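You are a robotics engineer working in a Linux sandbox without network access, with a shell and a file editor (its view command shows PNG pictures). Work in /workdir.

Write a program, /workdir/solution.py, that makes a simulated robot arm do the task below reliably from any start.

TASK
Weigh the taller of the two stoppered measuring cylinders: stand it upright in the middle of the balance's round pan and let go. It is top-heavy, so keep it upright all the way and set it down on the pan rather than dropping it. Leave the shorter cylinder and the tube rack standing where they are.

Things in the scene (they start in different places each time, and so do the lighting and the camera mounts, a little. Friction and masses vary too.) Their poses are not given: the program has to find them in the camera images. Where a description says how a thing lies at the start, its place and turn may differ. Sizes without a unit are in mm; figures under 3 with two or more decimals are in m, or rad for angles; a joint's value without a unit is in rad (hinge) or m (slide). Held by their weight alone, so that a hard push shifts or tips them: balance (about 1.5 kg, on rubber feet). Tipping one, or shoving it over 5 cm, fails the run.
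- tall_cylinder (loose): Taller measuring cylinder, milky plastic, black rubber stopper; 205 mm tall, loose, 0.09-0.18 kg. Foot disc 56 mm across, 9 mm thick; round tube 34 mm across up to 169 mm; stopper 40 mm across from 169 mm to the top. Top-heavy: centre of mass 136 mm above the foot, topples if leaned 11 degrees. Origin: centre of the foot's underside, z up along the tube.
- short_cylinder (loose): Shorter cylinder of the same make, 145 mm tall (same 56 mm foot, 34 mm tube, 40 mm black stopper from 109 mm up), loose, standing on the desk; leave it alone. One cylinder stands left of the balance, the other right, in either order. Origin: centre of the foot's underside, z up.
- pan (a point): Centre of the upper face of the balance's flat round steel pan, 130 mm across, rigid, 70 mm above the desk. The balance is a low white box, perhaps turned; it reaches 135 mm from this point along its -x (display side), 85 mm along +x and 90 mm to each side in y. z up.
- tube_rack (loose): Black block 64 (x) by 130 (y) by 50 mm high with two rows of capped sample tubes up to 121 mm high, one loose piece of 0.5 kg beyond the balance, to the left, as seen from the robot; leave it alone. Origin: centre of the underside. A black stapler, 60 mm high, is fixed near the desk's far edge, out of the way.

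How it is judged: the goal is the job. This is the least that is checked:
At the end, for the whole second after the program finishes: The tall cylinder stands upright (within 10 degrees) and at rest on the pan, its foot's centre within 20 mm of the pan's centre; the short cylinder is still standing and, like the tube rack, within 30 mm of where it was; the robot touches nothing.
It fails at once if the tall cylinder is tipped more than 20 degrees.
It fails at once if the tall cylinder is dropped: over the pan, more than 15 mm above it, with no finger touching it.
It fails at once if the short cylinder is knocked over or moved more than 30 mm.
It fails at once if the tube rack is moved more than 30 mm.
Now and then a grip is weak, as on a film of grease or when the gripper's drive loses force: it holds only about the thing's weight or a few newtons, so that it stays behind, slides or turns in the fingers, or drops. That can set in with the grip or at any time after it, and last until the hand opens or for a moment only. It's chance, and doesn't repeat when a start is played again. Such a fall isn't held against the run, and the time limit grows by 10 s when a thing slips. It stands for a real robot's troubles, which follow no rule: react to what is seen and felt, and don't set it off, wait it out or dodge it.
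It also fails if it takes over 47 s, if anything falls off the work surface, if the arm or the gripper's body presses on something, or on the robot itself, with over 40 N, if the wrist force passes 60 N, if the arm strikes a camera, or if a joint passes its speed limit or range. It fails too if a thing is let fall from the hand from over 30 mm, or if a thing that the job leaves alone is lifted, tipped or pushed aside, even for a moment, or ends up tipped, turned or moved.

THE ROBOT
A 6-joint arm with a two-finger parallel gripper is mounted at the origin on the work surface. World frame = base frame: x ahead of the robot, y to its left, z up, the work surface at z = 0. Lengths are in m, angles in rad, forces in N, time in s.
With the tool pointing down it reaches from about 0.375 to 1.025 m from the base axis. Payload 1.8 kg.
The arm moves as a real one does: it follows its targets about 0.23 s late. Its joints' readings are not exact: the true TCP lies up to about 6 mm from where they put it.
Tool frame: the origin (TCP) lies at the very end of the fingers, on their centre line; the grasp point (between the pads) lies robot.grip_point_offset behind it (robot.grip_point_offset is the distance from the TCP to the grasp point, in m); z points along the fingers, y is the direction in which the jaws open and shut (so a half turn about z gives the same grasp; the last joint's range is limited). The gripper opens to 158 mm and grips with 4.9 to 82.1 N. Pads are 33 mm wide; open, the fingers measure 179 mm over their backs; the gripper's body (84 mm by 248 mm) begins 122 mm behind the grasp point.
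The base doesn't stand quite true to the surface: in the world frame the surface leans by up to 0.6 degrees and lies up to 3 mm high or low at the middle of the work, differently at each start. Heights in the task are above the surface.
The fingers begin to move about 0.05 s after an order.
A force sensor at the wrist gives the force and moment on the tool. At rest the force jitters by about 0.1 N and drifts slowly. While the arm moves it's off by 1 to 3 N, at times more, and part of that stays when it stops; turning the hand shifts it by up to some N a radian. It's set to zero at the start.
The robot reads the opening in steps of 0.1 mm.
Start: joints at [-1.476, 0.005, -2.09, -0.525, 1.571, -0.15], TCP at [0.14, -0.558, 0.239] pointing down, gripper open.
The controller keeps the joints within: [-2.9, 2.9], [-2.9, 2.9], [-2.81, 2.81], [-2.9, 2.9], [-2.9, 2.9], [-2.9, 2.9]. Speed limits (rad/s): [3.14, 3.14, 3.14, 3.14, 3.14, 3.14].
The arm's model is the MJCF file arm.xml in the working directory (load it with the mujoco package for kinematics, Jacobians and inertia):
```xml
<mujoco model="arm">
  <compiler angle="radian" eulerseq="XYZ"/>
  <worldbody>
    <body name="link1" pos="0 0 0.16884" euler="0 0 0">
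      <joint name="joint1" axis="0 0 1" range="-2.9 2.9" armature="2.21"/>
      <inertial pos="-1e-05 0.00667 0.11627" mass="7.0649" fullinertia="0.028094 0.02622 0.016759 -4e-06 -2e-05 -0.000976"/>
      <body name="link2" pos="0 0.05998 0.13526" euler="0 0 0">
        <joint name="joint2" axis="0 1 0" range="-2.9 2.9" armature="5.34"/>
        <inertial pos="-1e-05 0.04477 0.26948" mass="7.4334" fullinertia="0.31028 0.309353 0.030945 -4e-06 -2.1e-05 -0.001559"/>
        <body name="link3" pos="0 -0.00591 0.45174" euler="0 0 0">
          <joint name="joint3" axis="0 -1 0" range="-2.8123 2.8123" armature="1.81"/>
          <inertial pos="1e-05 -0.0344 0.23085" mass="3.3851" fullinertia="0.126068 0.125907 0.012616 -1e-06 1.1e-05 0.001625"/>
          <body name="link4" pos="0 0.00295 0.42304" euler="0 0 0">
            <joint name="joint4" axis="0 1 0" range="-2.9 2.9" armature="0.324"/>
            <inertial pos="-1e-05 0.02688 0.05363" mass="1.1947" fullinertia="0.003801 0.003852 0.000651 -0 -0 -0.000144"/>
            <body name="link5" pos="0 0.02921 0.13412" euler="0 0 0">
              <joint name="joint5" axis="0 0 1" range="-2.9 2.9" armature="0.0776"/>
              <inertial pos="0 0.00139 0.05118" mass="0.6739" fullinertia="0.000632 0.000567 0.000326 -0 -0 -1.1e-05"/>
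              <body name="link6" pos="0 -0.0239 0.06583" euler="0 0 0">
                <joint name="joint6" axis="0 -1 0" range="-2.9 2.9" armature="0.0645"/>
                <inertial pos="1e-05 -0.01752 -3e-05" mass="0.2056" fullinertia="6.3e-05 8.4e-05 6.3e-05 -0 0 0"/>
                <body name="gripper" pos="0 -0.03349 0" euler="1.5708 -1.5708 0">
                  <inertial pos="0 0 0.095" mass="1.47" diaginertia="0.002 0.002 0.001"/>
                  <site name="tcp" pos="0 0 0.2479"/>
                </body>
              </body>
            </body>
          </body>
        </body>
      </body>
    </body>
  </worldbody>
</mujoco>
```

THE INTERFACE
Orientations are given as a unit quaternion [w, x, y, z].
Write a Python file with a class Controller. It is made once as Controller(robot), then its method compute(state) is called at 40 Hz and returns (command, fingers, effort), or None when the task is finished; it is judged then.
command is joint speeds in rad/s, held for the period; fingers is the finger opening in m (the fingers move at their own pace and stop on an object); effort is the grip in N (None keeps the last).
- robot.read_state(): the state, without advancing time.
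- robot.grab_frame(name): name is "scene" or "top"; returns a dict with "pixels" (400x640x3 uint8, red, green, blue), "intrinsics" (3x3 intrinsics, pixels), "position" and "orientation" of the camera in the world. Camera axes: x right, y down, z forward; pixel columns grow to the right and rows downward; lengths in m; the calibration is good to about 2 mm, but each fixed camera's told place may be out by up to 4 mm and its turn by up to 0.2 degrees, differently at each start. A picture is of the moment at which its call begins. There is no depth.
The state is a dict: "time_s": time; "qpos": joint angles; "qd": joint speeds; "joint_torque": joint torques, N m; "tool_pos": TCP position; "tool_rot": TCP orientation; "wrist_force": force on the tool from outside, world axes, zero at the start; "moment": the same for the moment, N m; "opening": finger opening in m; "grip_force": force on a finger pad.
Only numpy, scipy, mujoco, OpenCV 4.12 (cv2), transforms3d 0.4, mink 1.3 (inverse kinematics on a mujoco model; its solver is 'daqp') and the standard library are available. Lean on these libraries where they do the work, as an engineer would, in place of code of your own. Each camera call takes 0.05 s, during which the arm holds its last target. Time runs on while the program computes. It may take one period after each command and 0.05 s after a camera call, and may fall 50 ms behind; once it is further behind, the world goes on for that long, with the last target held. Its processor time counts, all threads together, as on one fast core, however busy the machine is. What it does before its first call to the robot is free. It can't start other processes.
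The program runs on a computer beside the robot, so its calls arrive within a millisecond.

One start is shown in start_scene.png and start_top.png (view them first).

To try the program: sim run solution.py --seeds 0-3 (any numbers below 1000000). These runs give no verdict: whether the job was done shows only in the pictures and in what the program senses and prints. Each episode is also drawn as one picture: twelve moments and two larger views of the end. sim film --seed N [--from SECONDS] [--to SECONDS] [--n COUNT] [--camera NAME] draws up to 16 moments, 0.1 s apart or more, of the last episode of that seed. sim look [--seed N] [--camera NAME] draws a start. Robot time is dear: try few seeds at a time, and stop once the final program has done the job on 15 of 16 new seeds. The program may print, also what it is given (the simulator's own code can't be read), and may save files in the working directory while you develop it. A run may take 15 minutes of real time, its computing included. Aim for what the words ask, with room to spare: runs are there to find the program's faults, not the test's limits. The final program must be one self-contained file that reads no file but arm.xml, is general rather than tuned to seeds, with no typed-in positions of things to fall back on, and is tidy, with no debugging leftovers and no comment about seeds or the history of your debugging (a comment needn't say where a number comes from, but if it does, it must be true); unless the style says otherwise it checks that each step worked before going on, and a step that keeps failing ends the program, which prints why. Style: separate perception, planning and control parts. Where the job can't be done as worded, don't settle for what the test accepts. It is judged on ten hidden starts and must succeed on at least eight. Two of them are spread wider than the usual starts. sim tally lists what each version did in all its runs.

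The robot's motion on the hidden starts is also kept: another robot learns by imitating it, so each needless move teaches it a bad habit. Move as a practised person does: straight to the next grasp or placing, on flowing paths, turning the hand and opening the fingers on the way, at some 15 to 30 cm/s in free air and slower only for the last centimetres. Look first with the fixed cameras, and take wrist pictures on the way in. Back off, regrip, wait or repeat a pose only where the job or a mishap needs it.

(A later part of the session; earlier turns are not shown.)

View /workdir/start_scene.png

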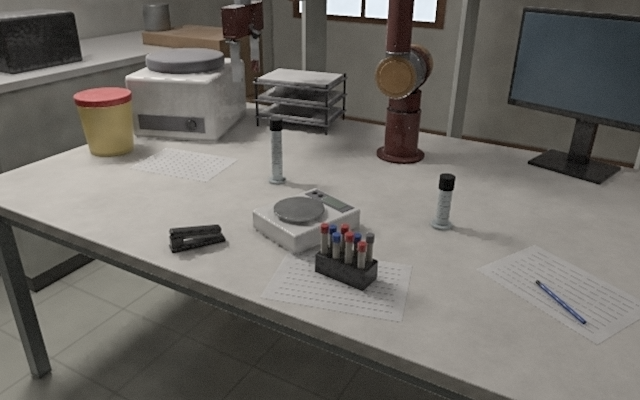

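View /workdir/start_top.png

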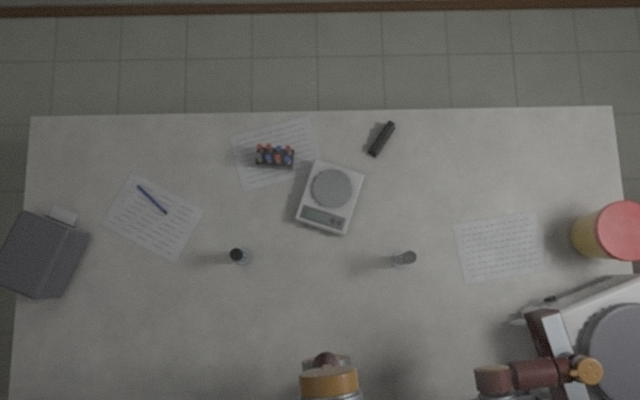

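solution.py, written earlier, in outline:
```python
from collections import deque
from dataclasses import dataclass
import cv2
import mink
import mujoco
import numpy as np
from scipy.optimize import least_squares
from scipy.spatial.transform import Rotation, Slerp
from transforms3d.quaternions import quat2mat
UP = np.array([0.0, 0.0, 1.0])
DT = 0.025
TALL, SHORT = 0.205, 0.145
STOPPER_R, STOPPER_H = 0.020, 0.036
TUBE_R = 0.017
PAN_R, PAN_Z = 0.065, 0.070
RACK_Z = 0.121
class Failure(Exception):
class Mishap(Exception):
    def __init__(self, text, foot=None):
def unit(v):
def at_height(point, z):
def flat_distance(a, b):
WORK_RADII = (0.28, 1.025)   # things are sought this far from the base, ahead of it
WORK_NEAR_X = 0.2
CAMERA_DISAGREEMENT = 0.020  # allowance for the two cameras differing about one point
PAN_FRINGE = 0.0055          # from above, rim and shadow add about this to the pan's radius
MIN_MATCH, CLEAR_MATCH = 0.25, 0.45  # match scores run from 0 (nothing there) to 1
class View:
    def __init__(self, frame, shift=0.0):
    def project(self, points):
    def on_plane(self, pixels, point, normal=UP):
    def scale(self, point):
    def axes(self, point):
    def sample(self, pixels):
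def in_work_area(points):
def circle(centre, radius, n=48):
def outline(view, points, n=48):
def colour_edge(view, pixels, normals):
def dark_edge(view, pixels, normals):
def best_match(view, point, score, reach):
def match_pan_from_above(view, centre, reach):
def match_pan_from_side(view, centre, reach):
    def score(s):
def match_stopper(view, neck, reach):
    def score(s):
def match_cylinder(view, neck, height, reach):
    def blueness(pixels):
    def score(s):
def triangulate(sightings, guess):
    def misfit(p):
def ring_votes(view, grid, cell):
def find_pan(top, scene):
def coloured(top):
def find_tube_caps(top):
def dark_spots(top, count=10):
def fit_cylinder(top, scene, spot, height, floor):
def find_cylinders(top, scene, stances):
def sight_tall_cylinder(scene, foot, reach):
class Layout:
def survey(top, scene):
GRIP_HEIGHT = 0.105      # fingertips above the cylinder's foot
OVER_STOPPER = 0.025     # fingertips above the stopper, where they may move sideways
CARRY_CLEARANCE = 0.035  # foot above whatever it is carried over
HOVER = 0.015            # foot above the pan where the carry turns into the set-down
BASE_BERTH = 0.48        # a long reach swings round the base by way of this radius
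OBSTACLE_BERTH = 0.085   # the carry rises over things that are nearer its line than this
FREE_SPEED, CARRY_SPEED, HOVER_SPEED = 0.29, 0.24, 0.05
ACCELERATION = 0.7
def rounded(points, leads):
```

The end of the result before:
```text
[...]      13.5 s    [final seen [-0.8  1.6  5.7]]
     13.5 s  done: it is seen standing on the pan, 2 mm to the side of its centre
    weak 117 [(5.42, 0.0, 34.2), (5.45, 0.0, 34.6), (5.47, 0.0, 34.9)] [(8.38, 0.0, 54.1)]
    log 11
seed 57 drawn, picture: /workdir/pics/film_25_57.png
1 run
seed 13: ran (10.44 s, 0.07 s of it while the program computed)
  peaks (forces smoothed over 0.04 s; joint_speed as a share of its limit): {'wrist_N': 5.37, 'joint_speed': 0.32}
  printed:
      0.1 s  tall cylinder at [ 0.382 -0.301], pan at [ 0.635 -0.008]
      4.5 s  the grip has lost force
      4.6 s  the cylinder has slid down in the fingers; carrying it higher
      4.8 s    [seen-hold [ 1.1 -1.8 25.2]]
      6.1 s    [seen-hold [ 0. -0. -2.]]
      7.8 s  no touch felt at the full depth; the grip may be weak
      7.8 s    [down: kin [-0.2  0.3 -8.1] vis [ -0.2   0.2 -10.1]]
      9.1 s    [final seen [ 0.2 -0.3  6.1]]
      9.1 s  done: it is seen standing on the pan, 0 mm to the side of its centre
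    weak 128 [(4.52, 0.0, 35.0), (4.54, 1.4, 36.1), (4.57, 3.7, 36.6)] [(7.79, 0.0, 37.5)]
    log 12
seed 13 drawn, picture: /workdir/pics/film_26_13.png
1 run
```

```bash
cd /workdir; cat > tb.py <<'E'
import solution as so
from solution import *
import pickle,glob
np.set_printoptions(precision=1,suppress=True,linewidth=200)
old=so.dark_edge
def new(view,pixels,normals):
    inner, outer = view.sample(pixels - normals)[..., 1], view.sample(pixels + normals)[..., 1]
    return np.tanh((outer - inner) / 35)
for k in (3,4,5,6,11,12):
    log,fr=pickle.load(open(f'data/run{k:02d}.pkl','rb')); so.dark_edge=old
    L=survey(View(fr[0][2]),View(fr[1][2])); V=View(fr[-1][2],L.scene_shift); o=[]
    for f in (old,new):
        so.dark_edge=f; o.append((sight_tall_cylinder(V,L.pan,.025)-L.pan)*1e3)
    print(k,*o)
    c=V.project(L.pan+.1*UP).astype(int); z=8
    im=cv2.resize(np.ascontiguousarray(fr[-1][2]['pixels'][c[1]-58:c[1]+58,c[0]-18:c[0]+18,::-1]),None,fx=z,fy=z,interpolation=cv2.INTER_CUBIC)
    for h,r in ((0,PAN_R),(0,.028),(.169,.02),(.205,.02)):
        for p in V.project(circle(L.pan+h*UP,r,24)): cv2.circle(im,tuple(((p-c+[18,58]+.5)*z).astype(int).tolist()),1,(0,255,0),-1)
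    ims=globals().setdefault('ims',[]); ims.append(im)
cv2.imwrite('g.png',np.hstack(ims))
E
python tb.py
```

View /workdir/g.png

```text
3 [ 0.8 -1.5  4.5] [ 0.8 -1.5  3.9]
4 [-1.   2.2  2.5] [-1.   2.2  2. ]
5 [ 1.7 -3.1  1.5] [ 1.4 -2.6  1. ]
6 [ 1.1 -2.3  3.2] [ 1.1 -2.3  2.7]
11 [-0.8  1.6  5.7] [-1.1  2.   3.7]
12 [ 0.2 -0.3  6.1] [ 0.2 -0.3  5.1]
```

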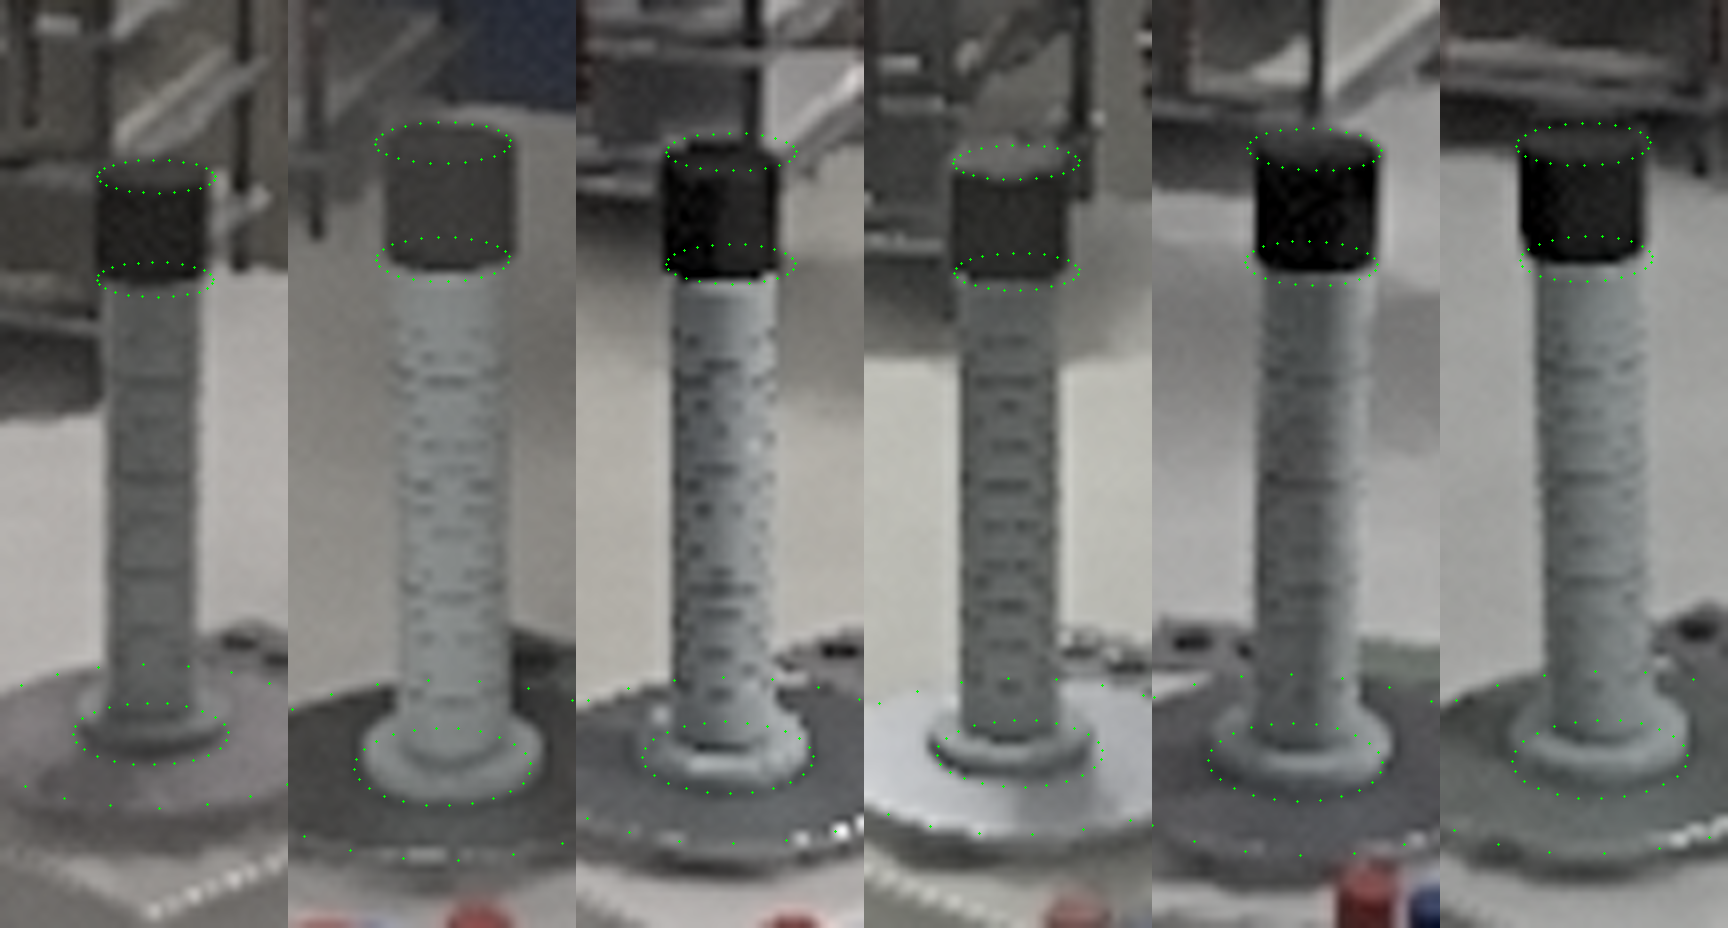

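```bash
cd /workdir; sim run solution.py --seeds 1000-1007
```

```text
seed 1000: ran (9.6 s, 0.05 s of it while the program computed)
  peaks (forces smoothed over 0.04 s; joint_speed as a share of its limit): {'wrist_N': 7.16, 'joint_speed': 0.29}
  printed:
      0.1 s  tall cylinder at [ 0.506 -0.344], pan at [ 0.619 -0.055]
      8.3 s  done: it is seen standing on the pan, 1 mm to the side of its centre
seed 1001: ran (10.71 s, 0.06 s of it while the program computed)
  peaks (forces smoothed over 0.04 s; joint_speed as a share of its limit): {'wrist_N': 5.56, 'joint_speed': 0.24}
  printed:
      0.1 s  tall cylinder at [0.517 0.189], pan at [ 0.494 -0.061]
      9.4 s  done: it is seen standing on the pan, 4 mm to the side of its centre
seed 1002: ran (9.7 s)
  peaks (forces smoothed over 0.04 s; joint_speed as a share of its limit): {'wrist_N': 5.01, 'joint_speed': 0.27}
  printed:
      0.1 s  tall cylinder at [ 0.53  -0.386], pan at [ 0.442 -0.028]
      8.4 s  done: it is seen standing on the pan, 1 mm to the side of its centre
seed 1003: ran (11.56 s, 0.06 s of it while the program computed)
  peaks (forces smoothed over 0.04 s; joint_speed as a share of its limit): {'wrist_N': 4.69, 'joint_speed': 0.22}
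  printed:
      0.1 s  tall cylinder at [0.539 0.257], pan at [ 0.653 -0.109]
     10.3 s  done: it is seen standing on the pan, 0 mm to the side of its centre
seed 1004: ran (10.78 s, 0.06 s of it while the program computed)
  peaks (forces smoothed over 0.04 s; joint_speed as a share of its limit): {'wrist_N': 5.18, 'joint_speed': 0.22}
  printed:
      0.1 s  tall cylinder at [0.525 0.281], pan at [0.497 0.084]
      9.5 s  done: it is seen standing on the pan, 3 mm to the side of its centre
seed 1005: ran (11.22 s, 0.05 s of it while the program computed)
  peaks (forces smoothed over 0.04 s; joint_speed as a share of its limit): {'wrist_N': 6.09, 'joint_speed': 0.23}
  printed:
      0.1 s  tall cylinder at [0.493 0.292], pan at [0.541 0.01 ]
      9.9 s  done: it is seen standing on the pan, 3 mm to the side of its centre
seed 1006: ran (10.02 s, 0.07 s of it while the program computed)
  peaks (forces smoothed over 0.04 s; joint_speed as a share of its limit): {'wrist_N': 5.88, 'joint_speed': 0.25}
  printed:
      0.1 s  tall cylinder at [ 0.51  -0.391], pan at [0.438 0.142]
      8.7 s  done: it is seen standing on the pan, 2 mm to the side of its centre
seed 1007: ran (9.78 s, 0.06 s of it while the program computed)
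  peaks (forces smoothed over 0.04 s; joint_speed as a share of its limit): {'wrist_N': 5.76, 'joint_speed': 0.24}
  printed:
      0.1 s  tall cylinder at [ 0.597 -0.33 ], pan at [ 0.485 -0.047]
      8.5 s  done: it is seen standing on the pan, 1 mm to the side of its centre
seed 1000 drawn, picture: /workdir/pics/film_34_1000.png
seed 1001 drawn, picture: /workdir/pics/film_34_1001.png
seed 1002 drawn, picture: /workdir/pics/film_34_1002.png
seed 1003 drawn, picture: /workdir/pics/film_34_1003.png
seed 1004 drawn, picture: /workdir/pics/film_34_1004.png
seed 1005 drawn, picture: /workdir/pics/film_34_1005.png
seed 1006 drawn, picture: /workdir/pics/film_34_1006.png
seed 1007 drawn, picture: /workdir/pics/film_34_1007.png
8 run
```

```bash
cd /workdir; sim run solution.py --seeds 1008-1015 | grep -v drawn; python - <<'E'
import cv2,glob,numpy as np
ims=[]
for s in range(1000,1016):
    im=cv2.imread(glob.glob(f'pics/film_*_{s}.png')[0])[675:,600:][60:360,130:530].copy(); cv2.putText(im,str(s),(4,290),0,.6,(0,255,255),2); ims.append(cv2.resize(im,None,fx=1.2,fy=1.2,interpolation=cv2.INTER_CUBIC))
cv2.imwrite('g.png',np.vstack([np.hstack(ims[i*4:i*4+4]) for i in range(4)]))
E
```

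View /workdir/g.png

View /workdir/pics/film_34_1003.png

```text
seed 1008: ran (9.44 s, 0.07 s of it while the program computed)
  peaks (forces smoothed over 0.04 s; joint_speed as a share of its limit): {'wrist_N': 5.51, 'joint_speed': 0.27}
  printed:
      0.1 s  tall cylinder at [ 0.534 -0.35 ], pan at [ 0.475 -0.072]
      8.1 s  done: it is seen standing on the pan, 2 mm to the side of its centre
seed 1009: ran (11.02 s, 0.07 s of it while the program computed)
  peaks (forces smoothed over 0.04 s; joint_speed as a share of its limit): {'wrist_N': 5.44, 'joint_speed': 0.22}
  printed:
      0.1 s  tall cylinder at [0.569 0.21 ], pan at [ 0.515 -0.061]
      9.7 s  done: it is seen standing on the pan, 0 mm to the side of its centre
seed 1010: ran (9.4 s)
  peaks (forces smoothed over 0.04 s; joint_speed as a share of its limit): {'wrist_N': 5.34, 'joint_speed': 0.24}
  printed:
      0.1 s  tall cylinder at [ 0.553 -0.312], pan at [ 0.45  -0.044]
      8.1 s  done: it is seen standing on the pan, 3 mm to the side of its centre
seed 1011: ran (9.13 s, 0.06 s of it while the program computed)
  peaks (forces smoothed over 0.04 s; joint_speed as a share of its limit): {'wrist_N': 5.45, 'joint_speed': 0.3}
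  printed:
      0.1 s  tall cylinder at [ 0.514 -0.39 ], pan at [ 0.588 -0.126]
      7.8 s  done: it is seen standing on the pan, 2 mm to the side of its centre
seed 1012: ran (10.67 s)
  peaks (forces smoothed over 0.04 s; joint_speed as a share of its limit): {'wrist_N': 5.6, 'joint_speed': 0.25}
  printed:
      0.1 s  tall cylinder at [0.46  0.264], pan at [ 0.482 -0.006]
      9.4 s  done: it is seen standing on the pan, 2 mm to the side of its centre
seed 1013: ran (11.87 s, 0.05 s of it while the program computed)
  peaks (forces smoothed over 0.04 s; joint_speed as a share of its limit): {'wrist_N': 5.82, 'joint_speed': 0.21}
  printed:
      0.1 s  tall cylinder at [0.633 0.302], pan at [ 0.555 -0.089]
     10.6 s  done: it is seen standing on the pan, 1 mm to the side of its centre
seed 1014: ran (10.05 s, 0.05 s of it while the program computed)
  peaks (forces smoothed over 0.04 s; joint_speed as a share of its limit): {'wrist_N': 7.87, 'joint_speed': 0.27}
  printed:
      0.1 s  tall cylinder at [ 0.561 -0.416], pan at [ 0.473 -0.026]
      8.8 s  done: it is seen standing on the pan, 0 mm to the side of its centre
seed 1015: ran (9.24 s, 0.07 s of it while the program computed)
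  peaks (forces smoothed over 0.04 s; joint_speed as a share of its limit): {'wrist_N': 5.57, 'joint_speed': 0.29}
  printed:
      0.1 s  tall cylinder at [ 0.403 -0.272], pan at [0.594 0.007]
      7.9 s  done: it is seen standing on the pan, 1 mm to the side of its centre
8 run
```

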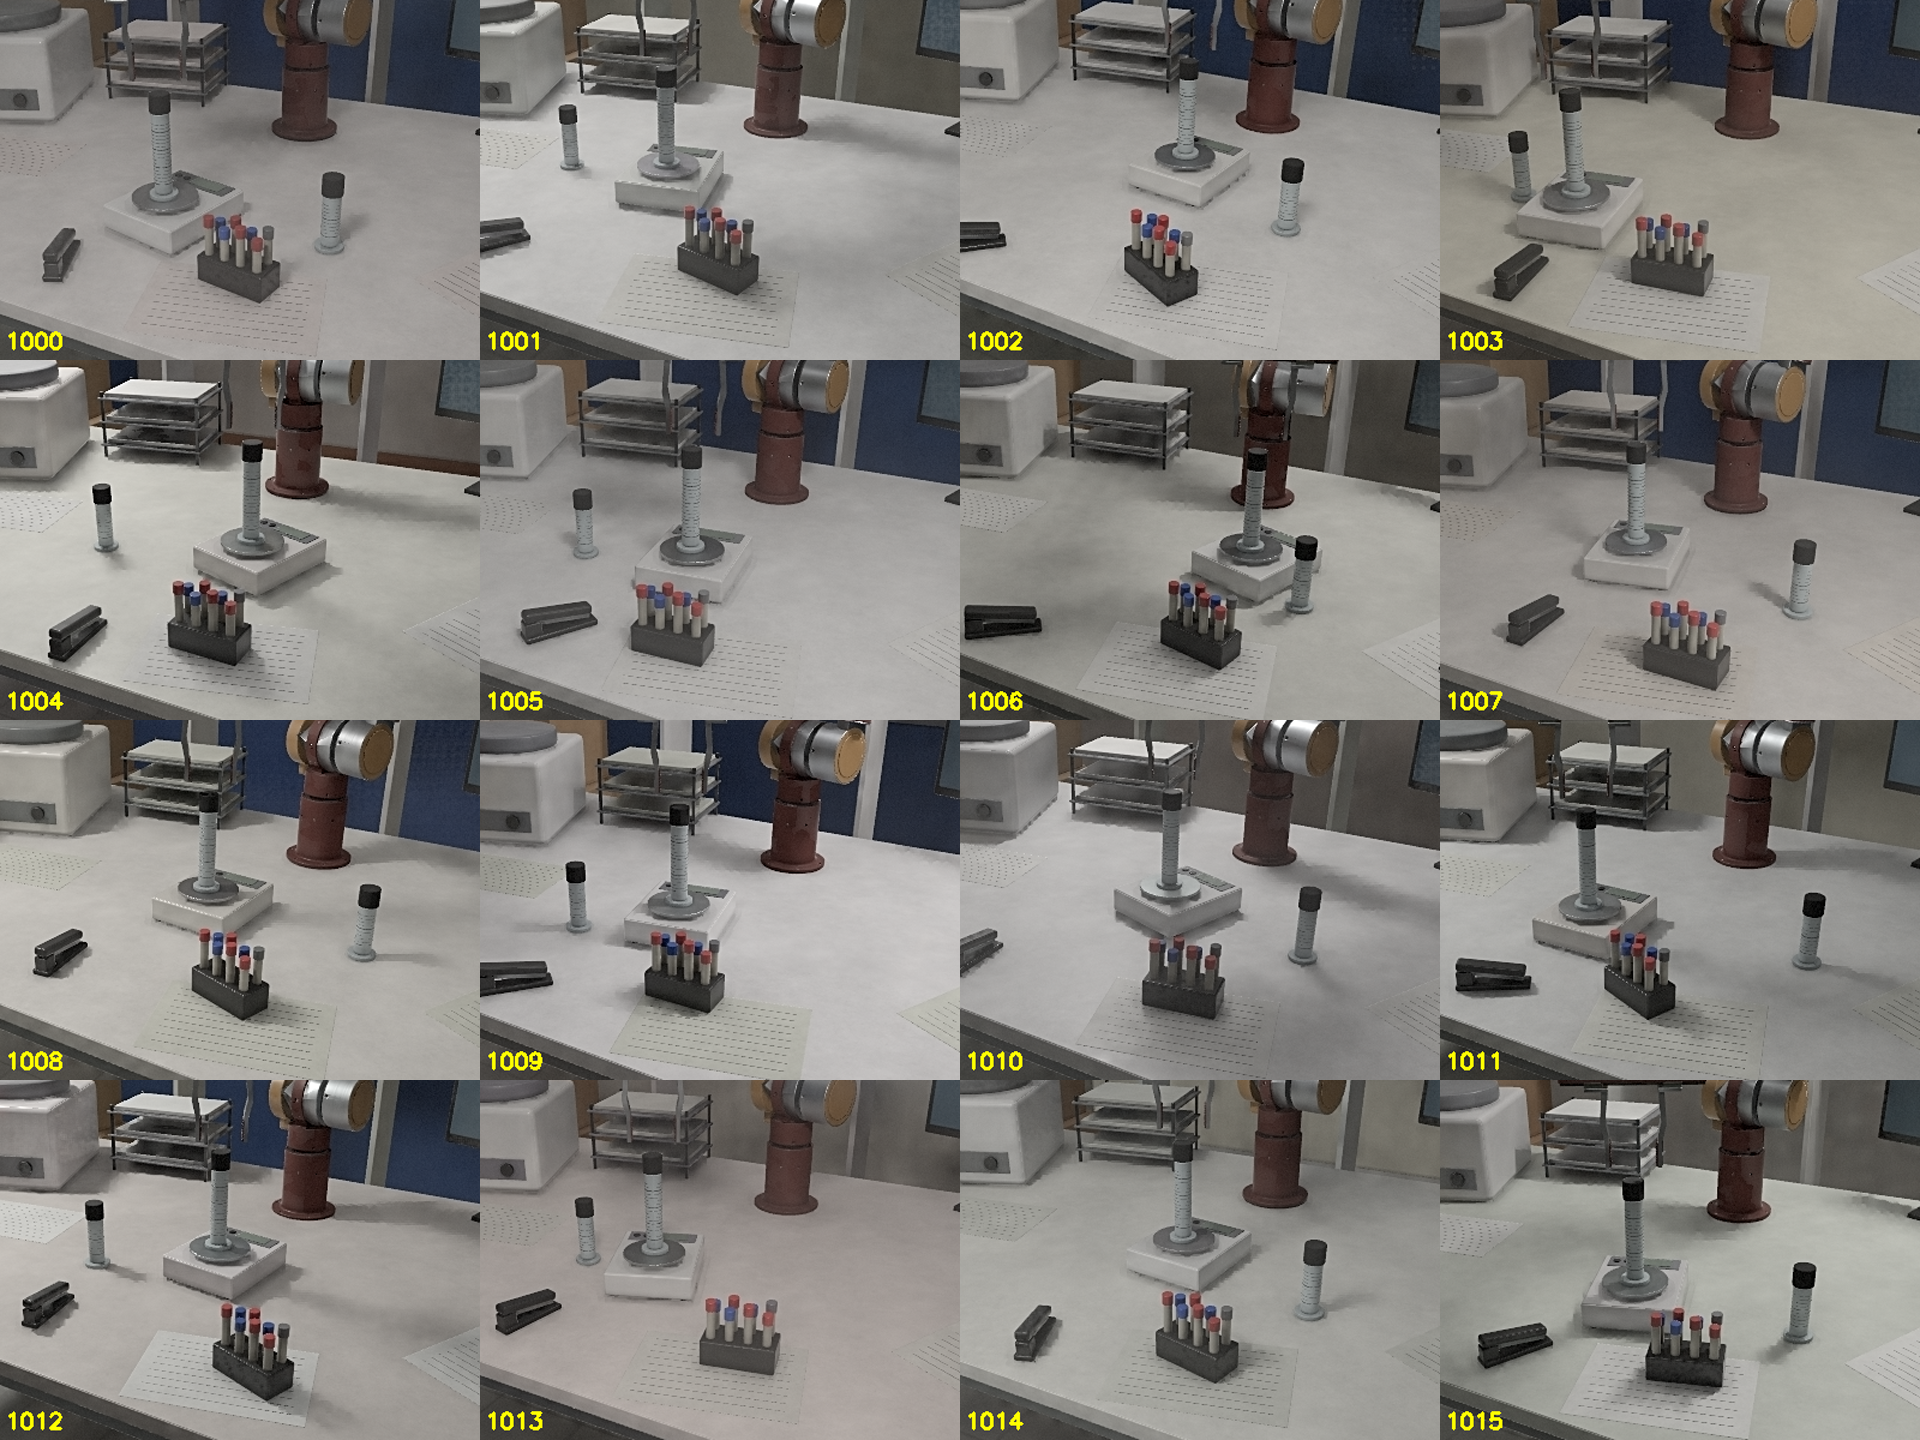

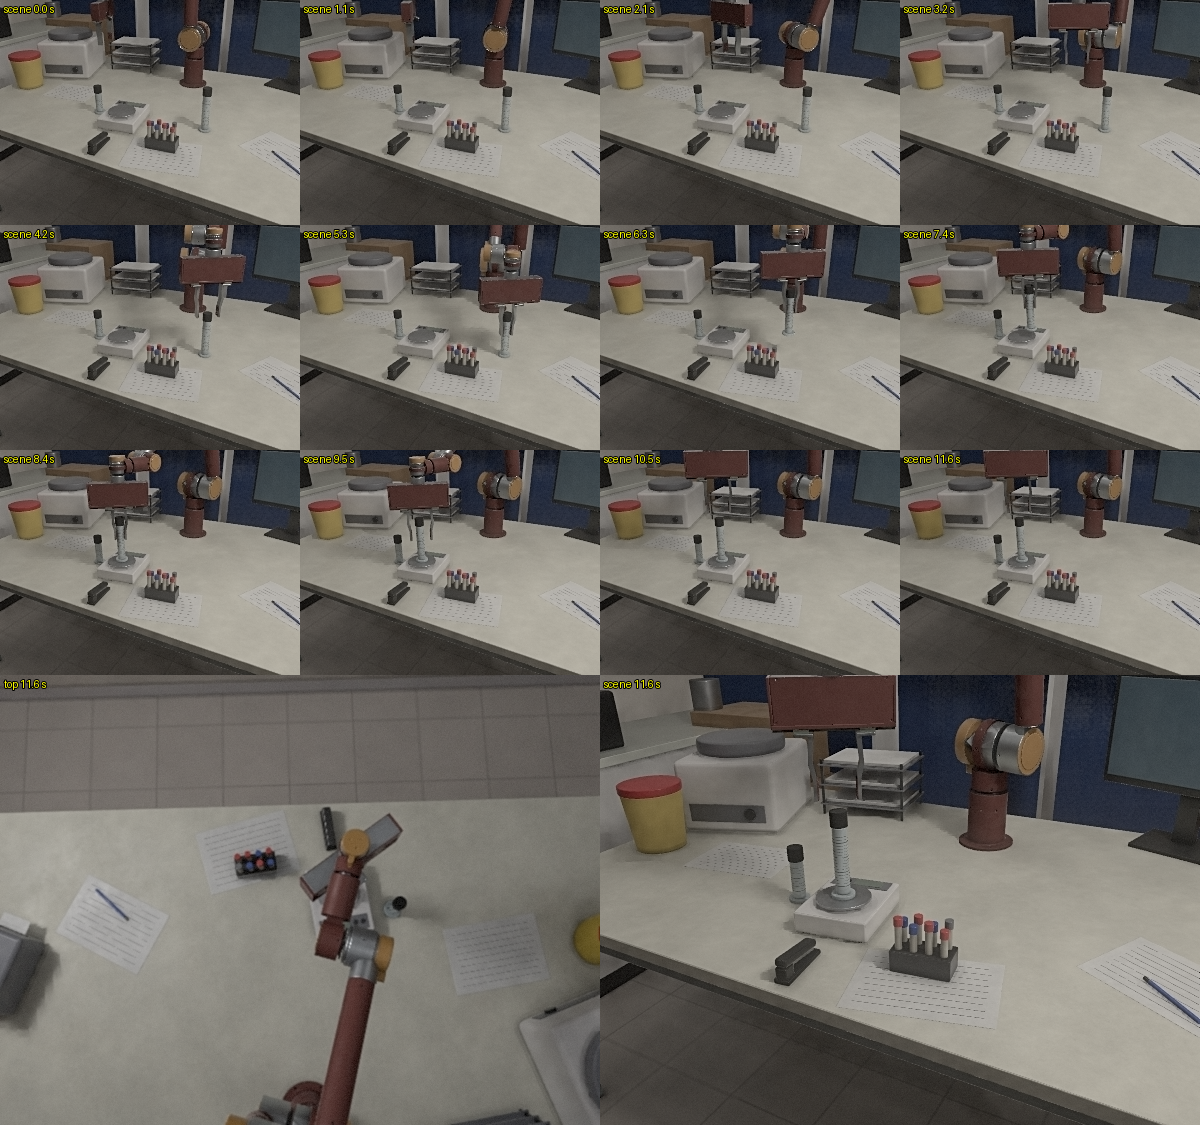

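```bash
cd /workdir; mkdir -p dev; for f in *.py; do [ $f = solution.py ] || mv $f dev/; done; mv data looks g.png m_*.png o?.png z?.png dev/; rm -rf __pycache__; ls; grep -niE "seed|debug|pickle|open\(" solution.py; sim tally
```

```text
arm.xml
dev
pics
solution.py
start_scene.png
start_top.png
version 1, cap.py: 12 runs, on seeds 0-1,4-6,8-9,11-13,20,22; peak wrist force 3 N, highest fall 0 mm, largest shift of a thing to be left alone 0 mm
version 2, exp.py: 1 runs, on seeds 1; peak wrist force 10 N, highest fall 0 mm, largest shift of a thing to be left alone 0 mm
version 3, dev.py: 3 runs, on seeds 4-6; peak wrist force 8 N, highest fall 0 mm, largest shift of a thing to be left alone 0 mm
version 4, dev.py: 4 runs, on seeds 6-9; peak wrist force 7 N, highest fall 0 mm, largest shift of a thing to be left alone 0 mm
version 5, tA.py: 1 runs, on seeds 7; peak wrist force 5 N, highest fall 0 mm, largest shift of a thing to be left alone 0 mm
version 6, tB.py: 1 runs, on seeds 7; peak wrist force 6 N, highest fall 0 mm, largest shift of a thing to be left alone 0 mm
version 7, tC.py: 1 runs, on seeds 7; peak wrist force 6 N, highest fall 0 mm, largest shift of a thing to be left alone 0 mm
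version 8, tD.py: 1 runs, on seeds 7; peak wrist force 6 N, highest fall 0 mm, largest shift of a thing to be left alone 0 mm
version 9, tA.py: 1 runs, on seeds 57; peak wrist force 5 N, highest fall 0 mm, largest shift of a thing to be left alone 0 mm
version 10, tB.py: 1 runs, on seeds 13; peak wrist force 5 N, highest fall 1 mm, largest shift of a thing to be left alone 0 mm
version 11, solution.py as it stands: 16 runs, on seeds 1000-1015; peak wrist force 8 N, highest fall 0 mm, largest shift of a thing to be left alone 0 mm
```

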